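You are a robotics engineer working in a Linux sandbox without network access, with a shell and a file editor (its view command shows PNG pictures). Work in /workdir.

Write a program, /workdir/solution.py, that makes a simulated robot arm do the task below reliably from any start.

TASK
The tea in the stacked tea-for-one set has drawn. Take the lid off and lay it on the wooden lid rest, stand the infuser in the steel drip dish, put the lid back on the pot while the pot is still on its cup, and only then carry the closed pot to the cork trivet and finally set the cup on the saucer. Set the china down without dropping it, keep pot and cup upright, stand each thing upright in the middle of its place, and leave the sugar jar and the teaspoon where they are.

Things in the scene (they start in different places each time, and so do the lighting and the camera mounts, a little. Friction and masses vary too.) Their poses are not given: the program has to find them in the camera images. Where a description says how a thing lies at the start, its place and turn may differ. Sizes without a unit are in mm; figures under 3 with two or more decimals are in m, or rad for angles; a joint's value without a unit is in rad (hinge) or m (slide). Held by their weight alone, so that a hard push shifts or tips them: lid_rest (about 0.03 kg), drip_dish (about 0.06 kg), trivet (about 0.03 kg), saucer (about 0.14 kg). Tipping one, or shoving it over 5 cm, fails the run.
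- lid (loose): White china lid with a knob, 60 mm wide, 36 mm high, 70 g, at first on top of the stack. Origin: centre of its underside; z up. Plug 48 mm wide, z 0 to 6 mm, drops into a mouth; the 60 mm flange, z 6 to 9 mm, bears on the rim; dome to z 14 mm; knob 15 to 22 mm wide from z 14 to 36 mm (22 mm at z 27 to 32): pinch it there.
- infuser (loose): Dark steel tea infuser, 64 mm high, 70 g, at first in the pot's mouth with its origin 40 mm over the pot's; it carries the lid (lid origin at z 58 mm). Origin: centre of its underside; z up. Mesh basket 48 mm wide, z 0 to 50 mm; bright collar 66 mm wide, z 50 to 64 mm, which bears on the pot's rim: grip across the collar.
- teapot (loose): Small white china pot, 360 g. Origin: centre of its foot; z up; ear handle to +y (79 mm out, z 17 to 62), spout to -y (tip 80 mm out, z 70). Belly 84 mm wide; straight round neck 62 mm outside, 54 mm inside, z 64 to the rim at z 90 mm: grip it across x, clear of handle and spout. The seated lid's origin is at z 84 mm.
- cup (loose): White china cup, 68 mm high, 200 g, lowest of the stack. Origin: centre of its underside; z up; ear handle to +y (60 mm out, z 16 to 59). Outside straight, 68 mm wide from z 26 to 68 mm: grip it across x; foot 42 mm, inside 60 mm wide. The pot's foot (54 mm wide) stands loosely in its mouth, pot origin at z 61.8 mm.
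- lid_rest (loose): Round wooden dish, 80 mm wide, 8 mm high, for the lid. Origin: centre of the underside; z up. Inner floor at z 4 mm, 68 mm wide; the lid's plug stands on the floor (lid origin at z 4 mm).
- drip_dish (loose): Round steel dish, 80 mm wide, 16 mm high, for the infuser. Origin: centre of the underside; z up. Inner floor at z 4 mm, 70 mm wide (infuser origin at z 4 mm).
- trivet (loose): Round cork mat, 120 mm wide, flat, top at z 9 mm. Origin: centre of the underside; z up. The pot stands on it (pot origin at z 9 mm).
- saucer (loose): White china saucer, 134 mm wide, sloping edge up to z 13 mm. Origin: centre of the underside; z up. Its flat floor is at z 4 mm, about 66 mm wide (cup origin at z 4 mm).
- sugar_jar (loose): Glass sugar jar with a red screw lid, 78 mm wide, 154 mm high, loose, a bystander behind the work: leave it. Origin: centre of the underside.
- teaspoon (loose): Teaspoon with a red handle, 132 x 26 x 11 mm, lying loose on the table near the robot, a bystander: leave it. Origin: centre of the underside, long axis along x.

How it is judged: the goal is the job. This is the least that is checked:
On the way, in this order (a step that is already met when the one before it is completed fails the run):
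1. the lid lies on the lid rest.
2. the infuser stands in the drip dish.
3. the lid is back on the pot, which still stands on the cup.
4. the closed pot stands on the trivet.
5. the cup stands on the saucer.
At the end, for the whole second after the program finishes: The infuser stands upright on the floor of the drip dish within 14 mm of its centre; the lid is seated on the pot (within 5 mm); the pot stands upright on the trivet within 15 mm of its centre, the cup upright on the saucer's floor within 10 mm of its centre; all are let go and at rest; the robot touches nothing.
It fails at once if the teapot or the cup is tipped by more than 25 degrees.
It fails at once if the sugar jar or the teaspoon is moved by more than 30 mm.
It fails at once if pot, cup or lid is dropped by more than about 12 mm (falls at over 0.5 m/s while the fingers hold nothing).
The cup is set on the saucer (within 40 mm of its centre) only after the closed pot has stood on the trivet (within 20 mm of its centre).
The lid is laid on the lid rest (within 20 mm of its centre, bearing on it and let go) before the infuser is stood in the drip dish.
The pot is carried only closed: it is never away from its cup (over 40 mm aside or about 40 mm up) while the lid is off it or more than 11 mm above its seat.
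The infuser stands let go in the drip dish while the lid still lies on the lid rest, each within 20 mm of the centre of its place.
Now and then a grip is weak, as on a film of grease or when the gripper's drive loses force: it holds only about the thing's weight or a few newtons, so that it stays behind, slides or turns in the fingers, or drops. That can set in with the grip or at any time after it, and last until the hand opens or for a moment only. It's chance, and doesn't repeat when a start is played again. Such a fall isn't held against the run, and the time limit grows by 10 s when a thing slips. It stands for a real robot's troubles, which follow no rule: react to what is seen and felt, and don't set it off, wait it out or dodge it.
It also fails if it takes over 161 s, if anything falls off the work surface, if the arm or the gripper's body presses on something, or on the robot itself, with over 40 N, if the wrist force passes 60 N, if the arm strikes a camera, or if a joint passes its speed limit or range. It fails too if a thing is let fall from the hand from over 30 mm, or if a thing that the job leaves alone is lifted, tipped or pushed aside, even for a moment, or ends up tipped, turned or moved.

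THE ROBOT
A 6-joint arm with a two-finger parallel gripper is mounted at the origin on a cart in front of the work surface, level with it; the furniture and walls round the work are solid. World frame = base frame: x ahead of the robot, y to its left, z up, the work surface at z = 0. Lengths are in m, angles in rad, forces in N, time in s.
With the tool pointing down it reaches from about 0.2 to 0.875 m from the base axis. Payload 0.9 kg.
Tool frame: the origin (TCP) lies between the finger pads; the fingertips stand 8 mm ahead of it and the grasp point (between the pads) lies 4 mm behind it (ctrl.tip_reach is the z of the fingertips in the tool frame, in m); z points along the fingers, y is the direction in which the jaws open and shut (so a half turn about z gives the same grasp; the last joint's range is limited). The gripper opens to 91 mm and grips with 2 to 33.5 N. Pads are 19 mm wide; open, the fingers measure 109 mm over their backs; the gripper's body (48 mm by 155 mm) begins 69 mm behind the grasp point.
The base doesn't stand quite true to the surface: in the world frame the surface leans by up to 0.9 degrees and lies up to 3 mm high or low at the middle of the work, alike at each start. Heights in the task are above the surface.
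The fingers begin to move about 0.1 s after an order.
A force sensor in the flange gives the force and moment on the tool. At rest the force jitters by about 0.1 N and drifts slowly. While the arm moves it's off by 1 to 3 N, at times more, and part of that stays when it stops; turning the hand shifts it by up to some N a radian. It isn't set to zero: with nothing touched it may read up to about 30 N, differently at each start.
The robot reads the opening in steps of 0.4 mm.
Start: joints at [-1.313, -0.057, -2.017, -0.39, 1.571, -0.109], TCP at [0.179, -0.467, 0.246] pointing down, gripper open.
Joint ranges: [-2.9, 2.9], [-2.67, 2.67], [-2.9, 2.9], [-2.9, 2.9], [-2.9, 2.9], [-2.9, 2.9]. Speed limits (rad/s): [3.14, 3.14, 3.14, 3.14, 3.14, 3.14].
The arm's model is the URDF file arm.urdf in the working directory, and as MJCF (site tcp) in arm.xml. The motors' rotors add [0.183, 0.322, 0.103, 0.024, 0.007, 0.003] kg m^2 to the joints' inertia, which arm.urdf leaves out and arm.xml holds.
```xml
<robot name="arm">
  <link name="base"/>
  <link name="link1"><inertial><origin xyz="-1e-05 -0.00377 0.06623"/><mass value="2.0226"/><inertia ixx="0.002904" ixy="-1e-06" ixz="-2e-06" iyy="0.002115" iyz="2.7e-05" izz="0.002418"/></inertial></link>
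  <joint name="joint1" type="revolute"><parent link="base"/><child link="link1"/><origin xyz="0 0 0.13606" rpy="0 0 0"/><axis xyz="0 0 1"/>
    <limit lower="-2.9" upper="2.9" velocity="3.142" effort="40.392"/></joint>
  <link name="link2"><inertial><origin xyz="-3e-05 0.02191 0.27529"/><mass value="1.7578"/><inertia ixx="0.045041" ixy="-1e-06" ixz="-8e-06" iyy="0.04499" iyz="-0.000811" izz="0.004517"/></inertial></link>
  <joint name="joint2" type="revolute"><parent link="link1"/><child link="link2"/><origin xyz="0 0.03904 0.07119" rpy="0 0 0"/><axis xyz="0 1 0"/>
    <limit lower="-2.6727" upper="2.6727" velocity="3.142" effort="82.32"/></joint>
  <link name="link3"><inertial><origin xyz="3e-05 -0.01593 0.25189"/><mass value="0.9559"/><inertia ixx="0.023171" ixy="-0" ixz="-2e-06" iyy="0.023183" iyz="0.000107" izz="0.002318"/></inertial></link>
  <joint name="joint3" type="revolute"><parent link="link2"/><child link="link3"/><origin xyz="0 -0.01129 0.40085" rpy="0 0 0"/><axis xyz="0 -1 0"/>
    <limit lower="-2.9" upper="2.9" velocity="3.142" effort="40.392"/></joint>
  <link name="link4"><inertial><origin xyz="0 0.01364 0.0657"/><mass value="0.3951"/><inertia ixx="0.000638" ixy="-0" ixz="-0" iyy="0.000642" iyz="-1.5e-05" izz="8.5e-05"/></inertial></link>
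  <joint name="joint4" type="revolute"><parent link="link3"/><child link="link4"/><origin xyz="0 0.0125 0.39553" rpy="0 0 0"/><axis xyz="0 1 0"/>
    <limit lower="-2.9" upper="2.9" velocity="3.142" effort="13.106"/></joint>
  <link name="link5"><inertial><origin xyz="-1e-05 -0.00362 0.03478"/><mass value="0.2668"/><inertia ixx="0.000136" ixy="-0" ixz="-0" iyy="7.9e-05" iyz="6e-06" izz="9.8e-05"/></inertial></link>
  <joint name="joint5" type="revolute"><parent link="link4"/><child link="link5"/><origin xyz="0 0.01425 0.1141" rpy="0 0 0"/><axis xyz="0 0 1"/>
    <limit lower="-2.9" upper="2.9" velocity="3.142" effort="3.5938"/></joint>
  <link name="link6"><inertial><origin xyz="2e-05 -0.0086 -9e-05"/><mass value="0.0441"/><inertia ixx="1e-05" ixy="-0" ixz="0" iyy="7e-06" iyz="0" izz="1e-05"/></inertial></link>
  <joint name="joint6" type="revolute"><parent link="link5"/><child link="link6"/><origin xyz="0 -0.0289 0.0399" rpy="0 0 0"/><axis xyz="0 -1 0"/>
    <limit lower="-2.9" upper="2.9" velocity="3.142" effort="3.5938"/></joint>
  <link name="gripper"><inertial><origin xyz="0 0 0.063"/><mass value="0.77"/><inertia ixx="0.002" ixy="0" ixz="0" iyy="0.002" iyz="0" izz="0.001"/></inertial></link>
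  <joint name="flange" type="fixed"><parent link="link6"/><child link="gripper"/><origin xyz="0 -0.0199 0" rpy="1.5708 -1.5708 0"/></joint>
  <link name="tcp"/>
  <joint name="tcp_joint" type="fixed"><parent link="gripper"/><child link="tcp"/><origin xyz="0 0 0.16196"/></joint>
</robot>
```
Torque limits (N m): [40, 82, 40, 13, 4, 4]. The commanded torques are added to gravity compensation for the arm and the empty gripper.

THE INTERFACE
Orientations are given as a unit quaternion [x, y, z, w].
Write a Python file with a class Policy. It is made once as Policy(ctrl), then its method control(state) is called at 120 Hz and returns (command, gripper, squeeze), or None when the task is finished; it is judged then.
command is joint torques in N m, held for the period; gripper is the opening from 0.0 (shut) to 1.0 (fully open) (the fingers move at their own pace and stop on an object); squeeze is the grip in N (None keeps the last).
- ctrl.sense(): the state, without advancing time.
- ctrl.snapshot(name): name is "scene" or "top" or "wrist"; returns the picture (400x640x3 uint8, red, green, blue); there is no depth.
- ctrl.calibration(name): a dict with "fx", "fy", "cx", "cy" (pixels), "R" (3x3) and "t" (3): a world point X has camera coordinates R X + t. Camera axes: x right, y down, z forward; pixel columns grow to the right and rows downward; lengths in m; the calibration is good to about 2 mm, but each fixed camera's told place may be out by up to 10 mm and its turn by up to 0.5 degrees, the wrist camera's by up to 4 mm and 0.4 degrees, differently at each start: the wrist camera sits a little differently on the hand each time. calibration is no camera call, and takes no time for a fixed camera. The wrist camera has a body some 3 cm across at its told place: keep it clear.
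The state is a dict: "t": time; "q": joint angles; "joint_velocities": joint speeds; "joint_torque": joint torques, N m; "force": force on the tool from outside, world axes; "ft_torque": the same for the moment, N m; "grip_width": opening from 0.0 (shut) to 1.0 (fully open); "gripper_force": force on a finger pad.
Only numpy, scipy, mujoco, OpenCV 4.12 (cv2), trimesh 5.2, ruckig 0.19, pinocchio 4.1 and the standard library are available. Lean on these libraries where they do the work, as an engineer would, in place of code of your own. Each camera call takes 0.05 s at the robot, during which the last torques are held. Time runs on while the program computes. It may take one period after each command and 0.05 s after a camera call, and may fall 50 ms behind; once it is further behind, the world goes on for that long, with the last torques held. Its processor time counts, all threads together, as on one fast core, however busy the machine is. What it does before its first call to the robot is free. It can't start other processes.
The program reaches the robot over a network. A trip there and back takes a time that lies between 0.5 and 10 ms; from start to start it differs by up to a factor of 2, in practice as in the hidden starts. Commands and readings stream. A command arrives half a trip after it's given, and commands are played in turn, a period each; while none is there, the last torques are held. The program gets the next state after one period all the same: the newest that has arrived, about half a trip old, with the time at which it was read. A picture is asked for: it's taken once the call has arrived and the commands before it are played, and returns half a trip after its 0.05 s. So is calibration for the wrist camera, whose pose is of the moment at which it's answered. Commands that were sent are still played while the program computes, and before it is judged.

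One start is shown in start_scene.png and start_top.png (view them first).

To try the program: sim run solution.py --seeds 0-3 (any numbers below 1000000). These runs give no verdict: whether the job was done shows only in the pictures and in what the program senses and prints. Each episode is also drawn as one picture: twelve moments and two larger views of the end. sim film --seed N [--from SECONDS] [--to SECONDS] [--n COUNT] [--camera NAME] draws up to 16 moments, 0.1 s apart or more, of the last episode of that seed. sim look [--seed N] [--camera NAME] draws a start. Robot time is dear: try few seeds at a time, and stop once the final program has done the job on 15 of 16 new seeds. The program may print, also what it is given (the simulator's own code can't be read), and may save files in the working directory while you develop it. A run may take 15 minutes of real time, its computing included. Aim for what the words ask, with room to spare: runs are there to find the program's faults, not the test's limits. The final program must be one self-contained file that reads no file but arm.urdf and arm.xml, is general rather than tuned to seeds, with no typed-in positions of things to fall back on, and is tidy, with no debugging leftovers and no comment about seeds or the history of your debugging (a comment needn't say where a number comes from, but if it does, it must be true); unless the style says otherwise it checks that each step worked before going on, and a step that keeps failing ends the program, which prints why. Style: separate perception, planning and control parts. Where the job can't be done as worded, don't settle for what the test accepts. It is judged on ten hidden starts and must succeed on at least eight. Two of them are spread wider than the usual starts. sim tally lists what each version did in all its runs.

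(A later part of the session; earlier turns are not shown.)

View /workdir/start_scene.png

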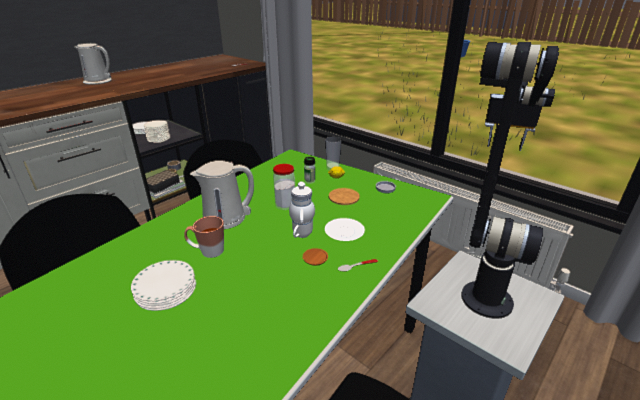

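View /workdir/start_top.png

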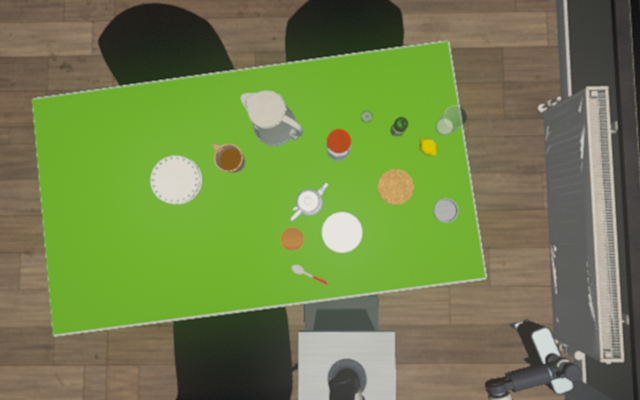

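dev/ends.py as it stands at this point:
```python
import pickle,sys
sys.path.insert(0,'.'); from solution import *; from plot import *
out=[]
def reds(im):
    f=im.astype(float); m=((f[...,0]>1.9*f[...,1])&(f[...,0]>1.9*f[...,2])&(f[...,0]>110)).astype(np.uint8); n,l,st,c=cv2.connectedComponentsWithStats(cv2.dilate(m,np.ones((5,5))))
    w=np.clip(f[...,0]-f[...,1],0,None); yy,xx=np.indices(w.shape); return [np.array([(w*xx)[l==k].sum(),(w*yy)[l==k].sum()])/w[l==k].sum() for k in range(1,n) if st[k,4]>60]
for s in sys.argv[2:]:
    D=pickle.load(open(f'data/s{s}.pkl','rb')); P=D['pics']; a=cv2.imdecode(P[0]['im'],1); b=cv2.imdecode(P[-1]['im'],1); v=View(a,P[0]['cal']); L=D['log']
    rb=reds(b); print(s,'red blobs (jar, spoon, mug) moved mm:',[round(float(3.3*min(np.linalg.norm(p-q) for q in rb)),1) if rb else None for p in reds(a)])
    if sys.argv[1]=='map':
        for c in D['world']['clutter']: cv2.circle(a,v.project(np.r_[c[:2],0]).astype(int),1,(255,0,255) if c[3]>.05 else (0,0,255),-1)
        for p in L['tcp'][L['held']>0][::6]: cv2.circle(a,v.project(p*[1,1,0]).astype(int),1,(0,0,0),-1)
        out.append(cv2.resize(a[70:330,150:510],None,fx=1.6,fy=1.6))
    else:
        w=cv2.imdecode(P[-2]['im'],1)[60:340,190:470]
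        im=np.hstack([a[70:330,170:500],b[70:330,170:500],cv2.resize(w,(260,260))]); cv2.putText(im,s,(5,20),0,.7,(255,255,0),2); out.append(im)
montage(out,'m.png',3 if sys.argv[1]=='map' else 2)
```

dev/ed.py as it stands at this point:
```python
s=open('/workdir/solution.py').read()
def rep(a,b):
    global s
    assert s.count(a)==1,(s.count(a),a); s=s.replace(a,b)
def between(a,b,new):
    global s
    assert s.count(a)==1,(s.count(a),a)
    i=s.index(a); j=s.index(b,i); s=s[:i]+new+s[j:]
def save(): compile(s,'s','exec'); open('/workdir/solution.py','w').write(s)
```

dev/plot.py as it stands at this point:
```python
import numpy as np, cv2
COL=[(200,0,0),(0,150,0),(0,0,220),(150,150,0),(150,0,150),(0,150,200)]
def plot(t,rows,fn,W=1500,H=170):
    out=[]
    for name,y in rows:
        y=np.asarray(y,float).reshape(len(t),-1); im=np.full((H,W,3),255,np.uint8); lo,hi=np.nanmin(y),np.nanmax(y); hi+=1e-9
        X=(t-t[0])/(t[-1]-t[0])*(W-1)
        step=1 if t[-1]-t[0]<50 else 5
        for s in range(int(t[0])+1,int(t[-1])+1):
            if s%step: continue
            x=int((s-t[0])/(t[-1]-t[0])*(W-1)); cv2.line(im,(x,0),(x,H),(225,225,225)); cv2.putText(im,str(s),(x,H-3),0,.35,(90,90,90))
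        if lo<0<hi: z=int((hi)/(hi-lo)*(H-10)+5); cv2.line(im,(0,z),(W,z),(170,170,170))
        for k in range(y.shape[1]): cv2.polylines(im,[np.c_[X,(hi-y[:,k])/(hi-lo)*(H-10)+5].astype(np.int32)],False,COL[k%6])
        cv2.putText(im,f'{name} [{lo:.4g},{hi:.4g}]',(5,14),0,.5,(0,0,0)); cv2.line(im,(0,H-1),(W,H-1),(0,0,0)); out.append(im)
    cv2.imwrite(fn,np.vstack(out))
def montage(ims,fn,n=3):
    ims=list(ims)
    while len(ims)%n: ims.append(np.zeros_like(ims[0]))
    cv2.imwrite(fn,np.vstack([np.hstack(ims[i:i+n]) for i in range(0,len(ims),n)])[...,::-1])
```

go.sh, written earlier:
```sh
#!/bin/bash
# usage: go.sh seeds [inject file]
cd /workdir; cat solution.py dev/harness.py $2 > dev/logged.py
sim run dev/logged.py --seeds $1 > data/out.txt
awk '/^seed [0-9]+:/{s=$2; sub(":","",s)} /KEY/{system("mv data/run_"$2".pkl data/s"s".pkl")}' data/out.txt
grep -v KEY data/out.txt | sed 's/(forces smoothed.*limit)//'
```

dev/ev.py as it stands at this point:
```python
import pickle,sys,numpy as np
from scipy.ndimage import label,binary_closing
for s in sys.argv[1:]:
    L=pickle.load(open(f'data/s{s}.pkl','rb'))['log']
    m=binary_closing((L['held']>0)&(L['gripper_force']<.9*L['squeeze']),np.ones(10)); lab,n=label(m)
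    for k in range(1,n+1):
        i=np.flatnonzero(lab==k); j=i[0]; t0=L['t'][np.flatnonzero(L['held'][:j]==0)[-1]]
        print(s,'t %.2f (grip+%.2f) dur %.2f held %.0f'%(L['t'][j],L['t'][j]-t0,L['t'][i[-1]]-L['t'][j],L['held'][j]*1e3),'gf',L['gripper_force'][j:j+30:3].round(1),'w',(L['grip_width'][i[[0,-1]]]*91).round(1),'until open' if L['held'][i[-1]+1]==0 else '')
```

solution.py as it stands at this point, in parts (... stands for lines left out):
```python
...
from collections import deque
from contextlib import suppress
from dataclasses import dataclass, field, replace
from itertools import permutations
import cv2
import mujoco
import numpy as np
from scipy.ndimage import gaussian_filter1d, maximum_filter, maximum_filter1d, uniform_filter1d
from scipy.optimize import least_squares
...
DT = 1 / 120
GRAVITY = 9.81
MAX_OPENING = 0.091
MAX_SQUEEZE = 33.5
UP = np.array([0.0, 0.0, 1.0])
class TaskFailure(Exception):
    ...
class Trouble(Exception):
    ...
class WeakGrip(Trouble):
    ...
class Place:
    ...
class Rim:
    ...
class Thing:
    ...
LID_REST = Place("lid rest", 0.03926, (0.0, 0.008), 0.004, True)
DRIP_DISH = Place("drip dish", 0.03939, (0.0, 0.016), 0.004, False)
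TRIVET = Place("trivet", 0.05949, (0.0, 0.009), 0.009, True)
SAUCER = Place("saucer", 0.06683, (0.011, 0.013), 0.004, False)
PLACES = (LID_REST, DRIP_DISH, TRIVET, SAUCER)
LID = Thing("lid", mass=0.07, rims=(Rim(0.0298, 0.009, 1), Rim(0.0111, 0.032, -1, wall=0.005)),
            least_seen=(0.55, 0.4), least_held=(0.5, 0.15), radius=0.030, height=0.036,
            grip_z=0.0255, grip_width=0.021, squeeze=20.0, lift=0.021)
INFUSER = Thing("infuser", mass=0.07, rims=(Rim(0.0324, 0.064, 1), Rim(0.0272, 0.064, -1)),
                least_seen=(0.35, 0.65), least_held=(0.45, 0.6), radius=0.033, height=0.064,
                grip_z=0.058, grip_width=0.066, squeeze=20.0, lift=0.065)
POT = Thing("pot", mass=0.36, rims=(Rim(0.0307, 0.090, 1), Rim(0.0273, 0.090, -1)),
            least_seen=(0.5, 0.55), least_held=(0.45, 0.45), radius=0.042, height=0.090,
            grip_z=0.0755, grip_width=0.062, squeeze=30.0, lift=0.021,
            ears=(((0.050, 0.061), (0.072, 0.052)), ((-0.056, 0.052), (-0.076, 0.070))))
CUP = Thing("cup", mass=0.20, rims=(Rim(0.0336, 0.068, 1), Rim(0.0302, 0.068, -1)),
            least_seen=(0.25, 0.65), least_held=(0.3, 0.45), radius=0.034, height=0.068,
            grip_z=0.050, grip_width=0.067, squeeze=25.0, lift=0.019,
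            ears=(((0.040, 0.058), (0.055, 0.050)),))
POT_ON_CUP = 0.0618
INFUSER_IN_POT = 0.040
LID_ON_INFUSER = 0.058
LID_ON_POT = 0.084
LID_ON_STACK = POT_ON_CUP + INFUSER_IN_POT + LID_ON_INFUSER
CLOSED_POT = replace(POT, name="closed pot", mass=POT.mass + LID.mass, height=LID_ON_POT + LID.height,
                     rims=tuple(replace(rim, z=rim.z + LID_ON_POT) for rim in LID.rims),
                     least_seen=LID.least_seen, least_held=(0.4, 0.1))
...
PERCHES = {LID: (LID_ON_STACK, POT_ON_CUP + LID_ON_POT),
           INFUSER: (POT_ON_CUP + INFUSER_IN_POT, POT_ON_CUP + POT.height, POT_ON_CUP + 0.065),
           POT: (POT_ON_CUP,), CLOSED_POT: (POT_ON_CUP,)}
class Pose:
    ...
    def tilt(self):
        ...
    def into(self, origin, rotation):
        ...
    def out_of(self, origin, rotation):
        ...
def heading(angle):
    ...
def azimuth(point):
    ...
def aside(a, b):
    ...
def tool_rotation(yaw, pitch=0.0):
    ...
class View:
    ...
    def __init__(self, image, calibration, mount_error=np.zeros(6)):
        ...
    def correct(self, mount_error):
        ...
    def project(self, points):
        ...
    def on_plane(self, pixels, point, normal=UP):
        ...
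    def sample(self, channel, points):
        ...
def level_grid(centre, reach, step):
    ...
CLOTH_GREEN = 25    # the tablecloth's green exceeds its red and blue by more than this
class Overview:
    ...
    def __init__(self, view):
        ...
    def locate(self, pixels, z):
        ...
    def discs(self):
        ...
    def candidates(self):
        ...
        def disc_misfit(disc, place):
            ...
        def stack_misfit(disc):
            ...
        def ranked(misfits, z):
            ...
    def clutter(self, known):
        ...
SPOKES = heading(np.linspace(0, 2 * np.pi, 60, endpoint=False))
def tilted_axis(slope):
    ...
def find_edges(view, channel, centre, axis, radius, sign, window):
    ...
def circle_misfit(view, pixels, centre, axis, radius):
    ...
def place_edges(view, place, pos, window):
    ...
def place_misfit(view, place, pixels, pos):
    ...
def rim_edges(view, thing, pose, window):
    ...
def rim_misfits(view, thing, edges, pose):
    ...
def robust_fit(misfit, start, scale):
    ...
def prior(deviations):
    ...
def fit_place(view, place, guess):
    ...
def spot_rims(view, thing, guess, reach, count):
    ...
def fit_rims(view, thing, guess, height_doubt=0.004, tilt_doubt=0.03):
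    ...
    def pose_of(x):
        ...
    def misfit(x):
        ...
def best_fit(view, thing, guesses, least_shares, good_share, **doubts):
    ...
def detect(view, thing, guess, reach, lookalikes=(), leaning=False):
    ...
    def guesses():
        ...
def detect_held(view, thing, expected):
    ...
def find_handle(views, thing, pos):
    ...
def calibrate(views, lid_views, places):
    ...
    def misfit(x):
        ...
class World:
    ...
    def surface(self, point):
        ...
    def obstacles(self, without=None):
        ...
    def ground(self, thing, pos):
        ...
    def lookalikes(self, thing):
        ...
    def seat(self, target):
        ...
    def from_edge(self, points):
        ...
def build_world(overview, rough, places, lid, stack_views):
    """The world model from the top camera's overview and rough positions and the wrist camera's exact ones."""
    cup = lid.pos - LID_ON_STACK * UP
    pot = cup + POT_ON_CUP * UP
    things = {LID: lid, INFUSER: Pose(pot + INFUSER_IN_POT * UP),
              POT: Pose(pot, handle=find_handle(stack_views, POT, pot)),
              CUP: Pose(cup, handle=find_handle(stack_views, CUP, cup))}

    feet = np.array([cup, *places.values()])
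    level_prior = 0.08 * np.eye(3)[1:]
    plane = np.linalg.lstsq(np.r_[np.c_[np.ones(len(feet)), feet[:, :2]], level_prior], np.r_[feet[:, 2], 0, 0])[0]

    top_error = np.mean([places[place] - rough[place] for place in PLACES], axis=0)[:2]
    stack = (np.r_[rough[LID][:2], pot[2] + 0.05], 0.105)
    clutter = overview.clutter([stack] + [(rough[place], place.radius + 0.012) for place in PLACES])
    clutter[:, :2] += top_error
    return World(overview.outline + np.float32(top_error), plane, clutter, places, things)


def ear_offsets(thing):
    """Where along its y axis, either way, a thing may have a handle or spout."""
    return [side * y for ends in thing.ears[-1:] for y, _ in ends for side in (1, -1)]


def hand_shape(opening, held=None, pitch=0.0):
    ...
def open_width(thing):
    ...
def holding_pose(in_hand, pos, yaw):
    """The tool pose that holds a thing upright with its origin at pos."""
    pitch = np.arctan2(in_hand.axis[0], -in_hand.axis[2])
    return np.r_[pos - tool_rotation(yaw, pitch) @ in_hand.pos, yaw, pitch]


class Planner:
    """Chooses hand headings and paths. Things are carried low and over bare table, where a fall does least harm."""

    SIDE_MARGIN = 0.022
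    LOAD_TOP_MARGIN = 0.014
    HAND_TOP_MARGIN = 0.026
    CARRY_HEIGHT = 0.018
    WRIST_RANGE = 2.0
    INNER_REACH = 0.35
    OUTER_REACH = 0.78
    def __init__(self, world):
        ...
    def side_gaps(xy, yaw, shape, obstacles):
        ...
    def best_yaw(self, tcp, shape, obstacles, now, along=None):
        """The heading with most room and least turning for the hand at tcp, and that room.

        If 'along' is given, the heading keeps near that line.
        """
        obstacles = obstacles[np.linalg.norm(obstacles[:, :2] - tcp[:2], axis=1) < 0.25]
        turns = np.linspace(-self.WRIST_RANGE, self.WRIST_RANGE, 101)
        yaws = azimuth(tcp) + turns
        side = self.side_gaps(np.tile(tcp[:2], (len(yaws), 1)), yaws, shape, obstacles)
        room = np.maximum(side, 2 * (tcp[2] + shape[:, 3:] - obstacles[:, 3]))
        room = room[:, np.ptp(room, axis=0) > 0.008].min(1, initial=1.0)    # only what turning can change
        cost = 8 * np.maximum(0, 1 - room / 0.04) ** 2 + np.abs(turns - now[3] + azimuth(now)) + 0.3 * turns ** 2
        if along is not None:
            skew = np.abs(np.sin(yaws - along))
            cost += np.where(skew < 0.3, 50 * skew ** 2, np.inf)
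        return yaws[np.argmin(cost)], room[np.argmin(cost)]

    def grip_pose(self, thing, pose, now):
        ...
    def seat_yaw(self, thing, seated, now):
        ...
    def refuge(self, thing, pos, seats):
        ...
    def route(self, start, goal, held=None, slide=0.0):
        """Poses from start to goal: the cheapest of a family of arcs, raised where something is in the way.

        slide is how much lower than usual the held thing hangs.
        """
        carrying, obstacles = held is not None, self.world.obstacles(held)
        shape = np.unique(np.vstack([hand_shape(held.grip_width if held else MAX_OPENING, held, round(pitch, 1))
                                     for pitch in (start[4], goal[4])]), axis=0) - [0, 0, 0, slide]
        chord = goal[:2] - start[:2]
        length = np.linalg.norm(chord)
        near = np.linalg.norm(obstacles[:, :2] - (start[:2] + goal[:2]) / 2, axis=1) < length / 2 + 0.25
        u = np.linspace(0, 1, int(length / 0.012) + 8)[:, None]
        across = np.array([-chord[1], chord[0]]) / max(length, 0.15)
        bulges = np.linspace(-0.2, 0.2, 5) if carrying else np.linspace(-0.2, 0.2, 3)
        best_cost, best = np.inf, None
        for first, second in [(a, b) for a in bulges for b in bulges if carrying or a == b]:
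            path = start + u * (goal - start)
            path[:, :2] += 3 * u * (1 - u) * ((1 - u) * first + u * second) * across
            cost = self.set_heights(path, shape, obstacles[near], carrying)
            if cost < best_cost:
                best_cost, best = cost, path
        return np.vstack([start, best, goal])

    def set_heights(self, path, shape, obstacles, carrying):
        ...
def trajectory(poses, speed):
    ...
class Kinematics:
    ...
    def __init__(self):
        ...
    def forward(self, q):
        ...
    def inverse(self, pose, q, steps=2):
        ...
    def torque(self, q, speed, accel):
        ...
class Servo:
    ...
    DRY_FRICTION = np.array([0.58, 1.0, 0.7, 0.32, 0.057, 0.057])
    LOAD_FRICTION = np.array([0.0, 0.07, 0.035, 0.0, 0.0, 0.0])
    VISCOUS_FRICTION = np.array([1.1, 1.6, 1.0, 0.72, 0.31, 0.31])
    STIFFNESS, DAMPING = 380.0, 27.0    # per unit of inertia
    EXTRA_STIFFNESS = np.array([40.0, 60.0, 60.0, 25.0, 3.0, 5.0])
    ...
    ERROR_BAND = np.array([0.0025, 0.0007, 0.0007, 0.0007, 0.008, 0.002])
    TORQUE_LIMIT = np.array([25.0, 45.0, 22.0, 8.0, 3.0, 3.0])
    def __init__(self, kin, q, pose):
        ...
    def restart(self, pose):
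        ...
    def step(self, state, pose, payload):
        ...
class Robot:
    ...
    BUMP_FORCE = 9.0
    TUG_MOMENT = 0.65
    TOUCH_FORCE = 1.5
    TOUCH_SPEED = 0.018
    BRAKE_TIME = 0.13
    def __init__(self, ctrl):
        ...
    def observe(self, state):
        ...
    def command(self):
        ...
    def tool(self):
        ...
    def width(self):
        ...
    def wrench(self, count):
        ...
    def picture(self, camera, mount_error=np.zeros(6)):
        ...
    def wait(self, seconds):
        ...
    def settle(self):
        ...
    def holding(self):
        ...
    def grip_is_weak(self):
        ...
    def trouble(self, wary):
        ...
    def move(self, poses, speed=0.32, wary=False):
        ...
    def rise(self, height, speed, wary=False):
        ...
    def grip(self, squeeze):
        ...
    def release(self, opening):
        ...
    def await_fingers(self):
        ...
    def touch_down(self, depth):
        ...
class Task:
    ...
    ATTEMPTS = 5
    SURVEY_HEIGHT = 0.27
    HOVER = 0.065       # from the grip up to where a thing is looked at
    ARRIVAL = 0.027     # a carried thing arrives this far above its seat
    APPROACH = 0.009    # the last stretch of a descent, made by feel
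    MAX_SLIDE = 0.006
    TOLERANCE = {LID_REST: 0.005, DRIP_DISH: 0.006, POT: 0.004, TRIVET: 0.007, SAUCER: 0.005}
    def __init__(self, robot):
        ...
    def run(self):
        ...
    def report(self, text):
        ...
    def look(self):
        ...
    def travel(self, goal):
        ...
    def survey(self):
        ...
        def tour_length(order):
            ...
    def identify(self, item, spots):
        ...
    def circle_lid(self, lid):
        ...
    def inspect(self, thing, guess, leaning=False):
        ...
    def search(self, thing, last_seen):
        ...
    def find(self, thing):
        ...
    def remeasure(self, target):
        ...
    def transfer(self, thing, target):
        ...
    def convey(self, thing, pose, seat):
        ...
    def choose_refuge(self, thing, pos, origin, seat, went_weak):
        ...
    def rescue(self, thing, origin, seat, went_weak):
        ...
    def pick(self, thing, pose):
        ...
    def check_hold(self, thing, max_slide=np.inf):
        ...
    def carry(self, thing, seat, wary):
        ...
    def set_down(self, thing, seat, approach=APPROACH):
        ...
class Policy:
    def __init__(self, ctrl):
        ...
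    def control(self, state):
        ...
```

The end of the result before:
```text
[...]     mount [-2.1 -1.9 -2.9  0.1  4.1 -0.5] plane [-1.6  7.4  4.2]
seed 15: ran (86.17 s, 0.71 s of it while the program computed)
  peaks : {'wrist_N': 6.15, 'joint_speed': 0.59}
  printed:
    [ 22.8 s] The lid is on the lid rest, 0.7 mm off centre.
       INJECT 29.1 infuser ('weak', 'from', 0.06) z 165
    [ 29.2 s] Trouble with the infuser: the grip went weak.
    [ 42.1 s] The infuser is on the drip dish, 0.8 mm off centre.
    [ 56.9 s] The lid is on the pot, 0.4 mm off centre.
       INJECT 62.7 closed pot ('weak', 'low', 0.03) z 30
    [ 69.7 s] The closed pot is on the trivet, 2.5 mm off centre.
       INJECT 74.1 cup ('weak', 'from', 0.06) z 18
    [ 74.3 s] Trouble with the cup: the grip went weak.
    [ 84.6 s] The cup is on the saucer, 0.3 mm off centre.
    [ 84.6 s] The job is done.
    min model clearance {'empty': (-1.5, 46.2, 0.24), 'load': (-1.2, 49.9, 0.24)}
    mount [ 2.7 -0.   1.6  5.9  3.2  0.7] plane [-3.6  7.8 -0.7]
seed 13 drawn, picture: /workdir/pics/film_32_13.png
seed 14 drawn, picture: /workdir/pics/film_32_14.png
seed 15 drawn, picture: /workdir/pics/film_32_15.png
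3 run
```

```bash
cd /workdir; python dev/ends.py map 13 14 15; python - <<'E'
import pickle,sys
sys.path.insert(0,'.'); from solution import *
D=pickle.load(open('data/s15.pkl','rb'));L=D['log']; o=D['world']['clutter']
for t in (46.2,48.3,49.9):
    i=np.searchsorted(L['t'],t); sh=hand_shape(.05); g=Planner.side_gaps(L['tcp'][i:i+1,:2],L['pose'][i,3:4],sh,o)[0]; print(t,L['tcp'][i].round(3),(g.min(1)*1e3).round(),o[g.min(0).argmin()].round(3))
E
sim film --seed 15 --from 46 --to 50.5 --n 4 --camera scene
```

View /workdir/m.png

```text
13 red blobs (jar, spoon, mug) moved mm: [0.0, 0.0]
14 red blobs (jar, spoon, mug) moved mm: [0.0, 0.0, 0.0]
15 red blobs (jar, spoon, mug) moved mm: [0.0, 0.0]
46.2 [ 0.7   -0.022  0.115] [77. 52. 30. 13. -1. -1. 70. 69. 31. 14.] [ 0.781 -0.03   0.008  0.24 ]
48.3 [ 0.7   -0.023  0.031] [77. 52. 30. 13. -1. -1. 70. 69. 31. 14.] [0.768 0.009 0.008 0.24 ]
49.9 [ 0.7   -0.023  0.133] [77. 52. 30. 13. -1. -1. 70. 69. 31. 14.] [0.768 0.009 0.008 0.24 ]
picture: /workdir/pics/part_1_15.png
```

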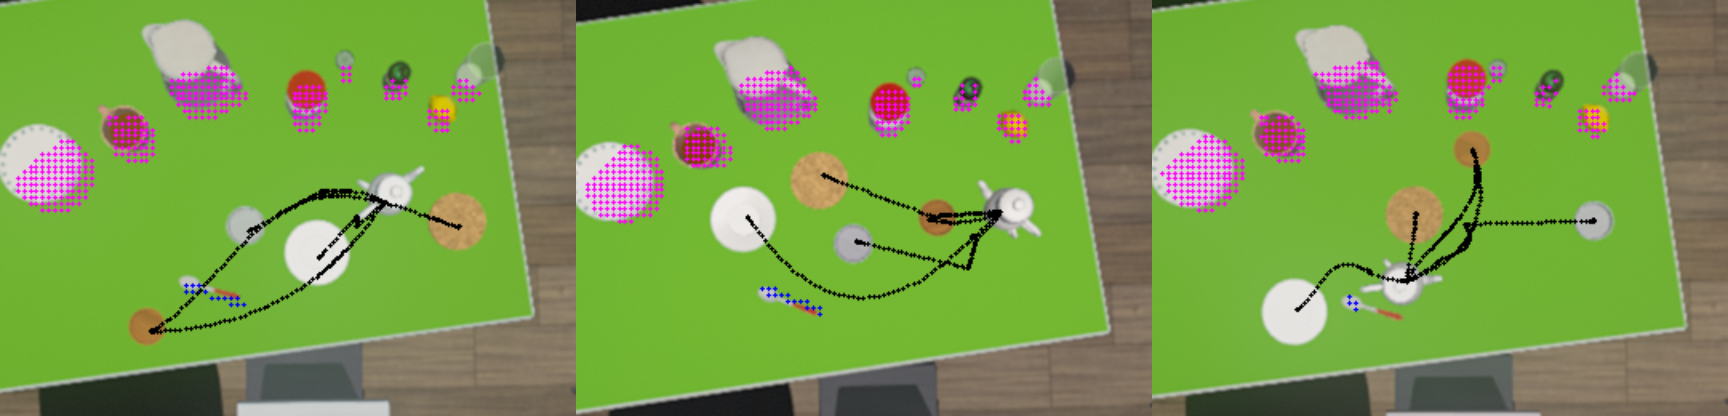

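```bash
cd /workdir; python - <<'E'
import sys; sys.path.insert(0,'dev'); from ed import *
between("    top_error = np.mean","def ear_offsets",'''    top_error = np.mean([places[place] - rough[place] for place in PLACES], axis=0) * [1, 1, 0]
    known = [(rough[place], place.radius + 0.012) for place in PLACES]
    for thing, pose in things.items():
        pos = pose.pos - top_error
        known += [(pos + z * UP, thing.radius + 0.016) for z in (0.0, thing.height)]
        known += [(pos + y * heading(pose.handle) + z * UP, 0.028) for ends in thing.ears for y, z in ends]
    clutter = overview.clutter(known)
    clutter[:, :2] += top_error[:2]
    return World(overview.outline + np.float32(top_error[:2]), plane, clutter, places, things)


''')
rep("WRIST_RANGE = 2.0","WRIST_RANGE = 2.5"); rep("self.WRIST_RANGE, 101)","self.WRIST_RANGE, 127)")
rep('''* first + u * second) * across
''','''* first + u * second) * across
            # The wrist joint turns evenly, and so stays between its angles at the ends.
            path[:, 3] += azimuth(path.T) - np.linspace(azimuth(start), azimuth(goal), len(u))
''')
save()
E
cat > dev/t5.py <<'E'
import pickle,sys
sys.path.insert(0,'.'); from solution import *; from plot import *
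out=[]
for s in sys.argv[1:]:
    D=pickle.load(open(f'data/s{s}.pkl','rb')); P=D['pics']; m=P[9]['mount']; V=lambda i,m=np.zeros(6):View(cv2.imdecode(P[i]['im'],1),P[i]['cal'],m)
    v=V(0); o=Overview(v); rough={k:x[0] for k,x in o.candidates().items()}; places={p:D['world']['places'][p.name] for p in PLACES}
    w=build_world(o,rough,places,Pose([f[3] for f in D['fits'] if f[0]==8][0]),[V(i,m) for i in (5,6,7)]); a=v.rgb.astype(np.uint8)
    for c in w.clutter: cv2.circle(a,v.project(np.r_[c[:2],0]).astype(int),1,(255,0,255) if c[3]>.05 else (0,0,255),-1)
    cv2.putText(a,s,(155,90),0,.6,(255,255,0),2); out.append(a[70:330,150:510])
montage(out,'m.png',5)
E
python dev/t5.py 2 3 4 5 6 7 9 10 11 12 13 14 15 16 25 27 28 38 39 45; dev/go.sh 15
```

View /workdir/m.png

```text
seed 15: ran (69.53 s, 0.36 s of it while the program computed)
  peaks : {'wrist_N': 6.15, 'joint_speed': 0.59}
  printed:
    [ 14.7 s] Trouble with the lid: the grip went weak.
    [ 26.4 s] The lid is on the lid rest, 1.0 mm off centre.
    [ 38.0 s] The infuser is on the drip dish, 0.8 mm off centre.
    [ 50.7 s] The lid is on the pot, 0.6 mm off centre.
    [ 58.8 s] The closed pot is on the trivet, 1.0 mm off centre.
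    [ 68.0 s] The cup is on the saucer, 0.0 mm off centre.
    [ 68.0 s] The job is done.
    min model clearance {'empty': (12.6, 58.9, 0.129), 'load': (8.0, 54.2, 0.074)}
    mount [ 2.7 -0.   1.6  5.9  3.2  0.7] plane [-3.6  7.8 -0.7]
seed 15 drawn, picture: /workdir/pics/film_33_15.png
1 run
```

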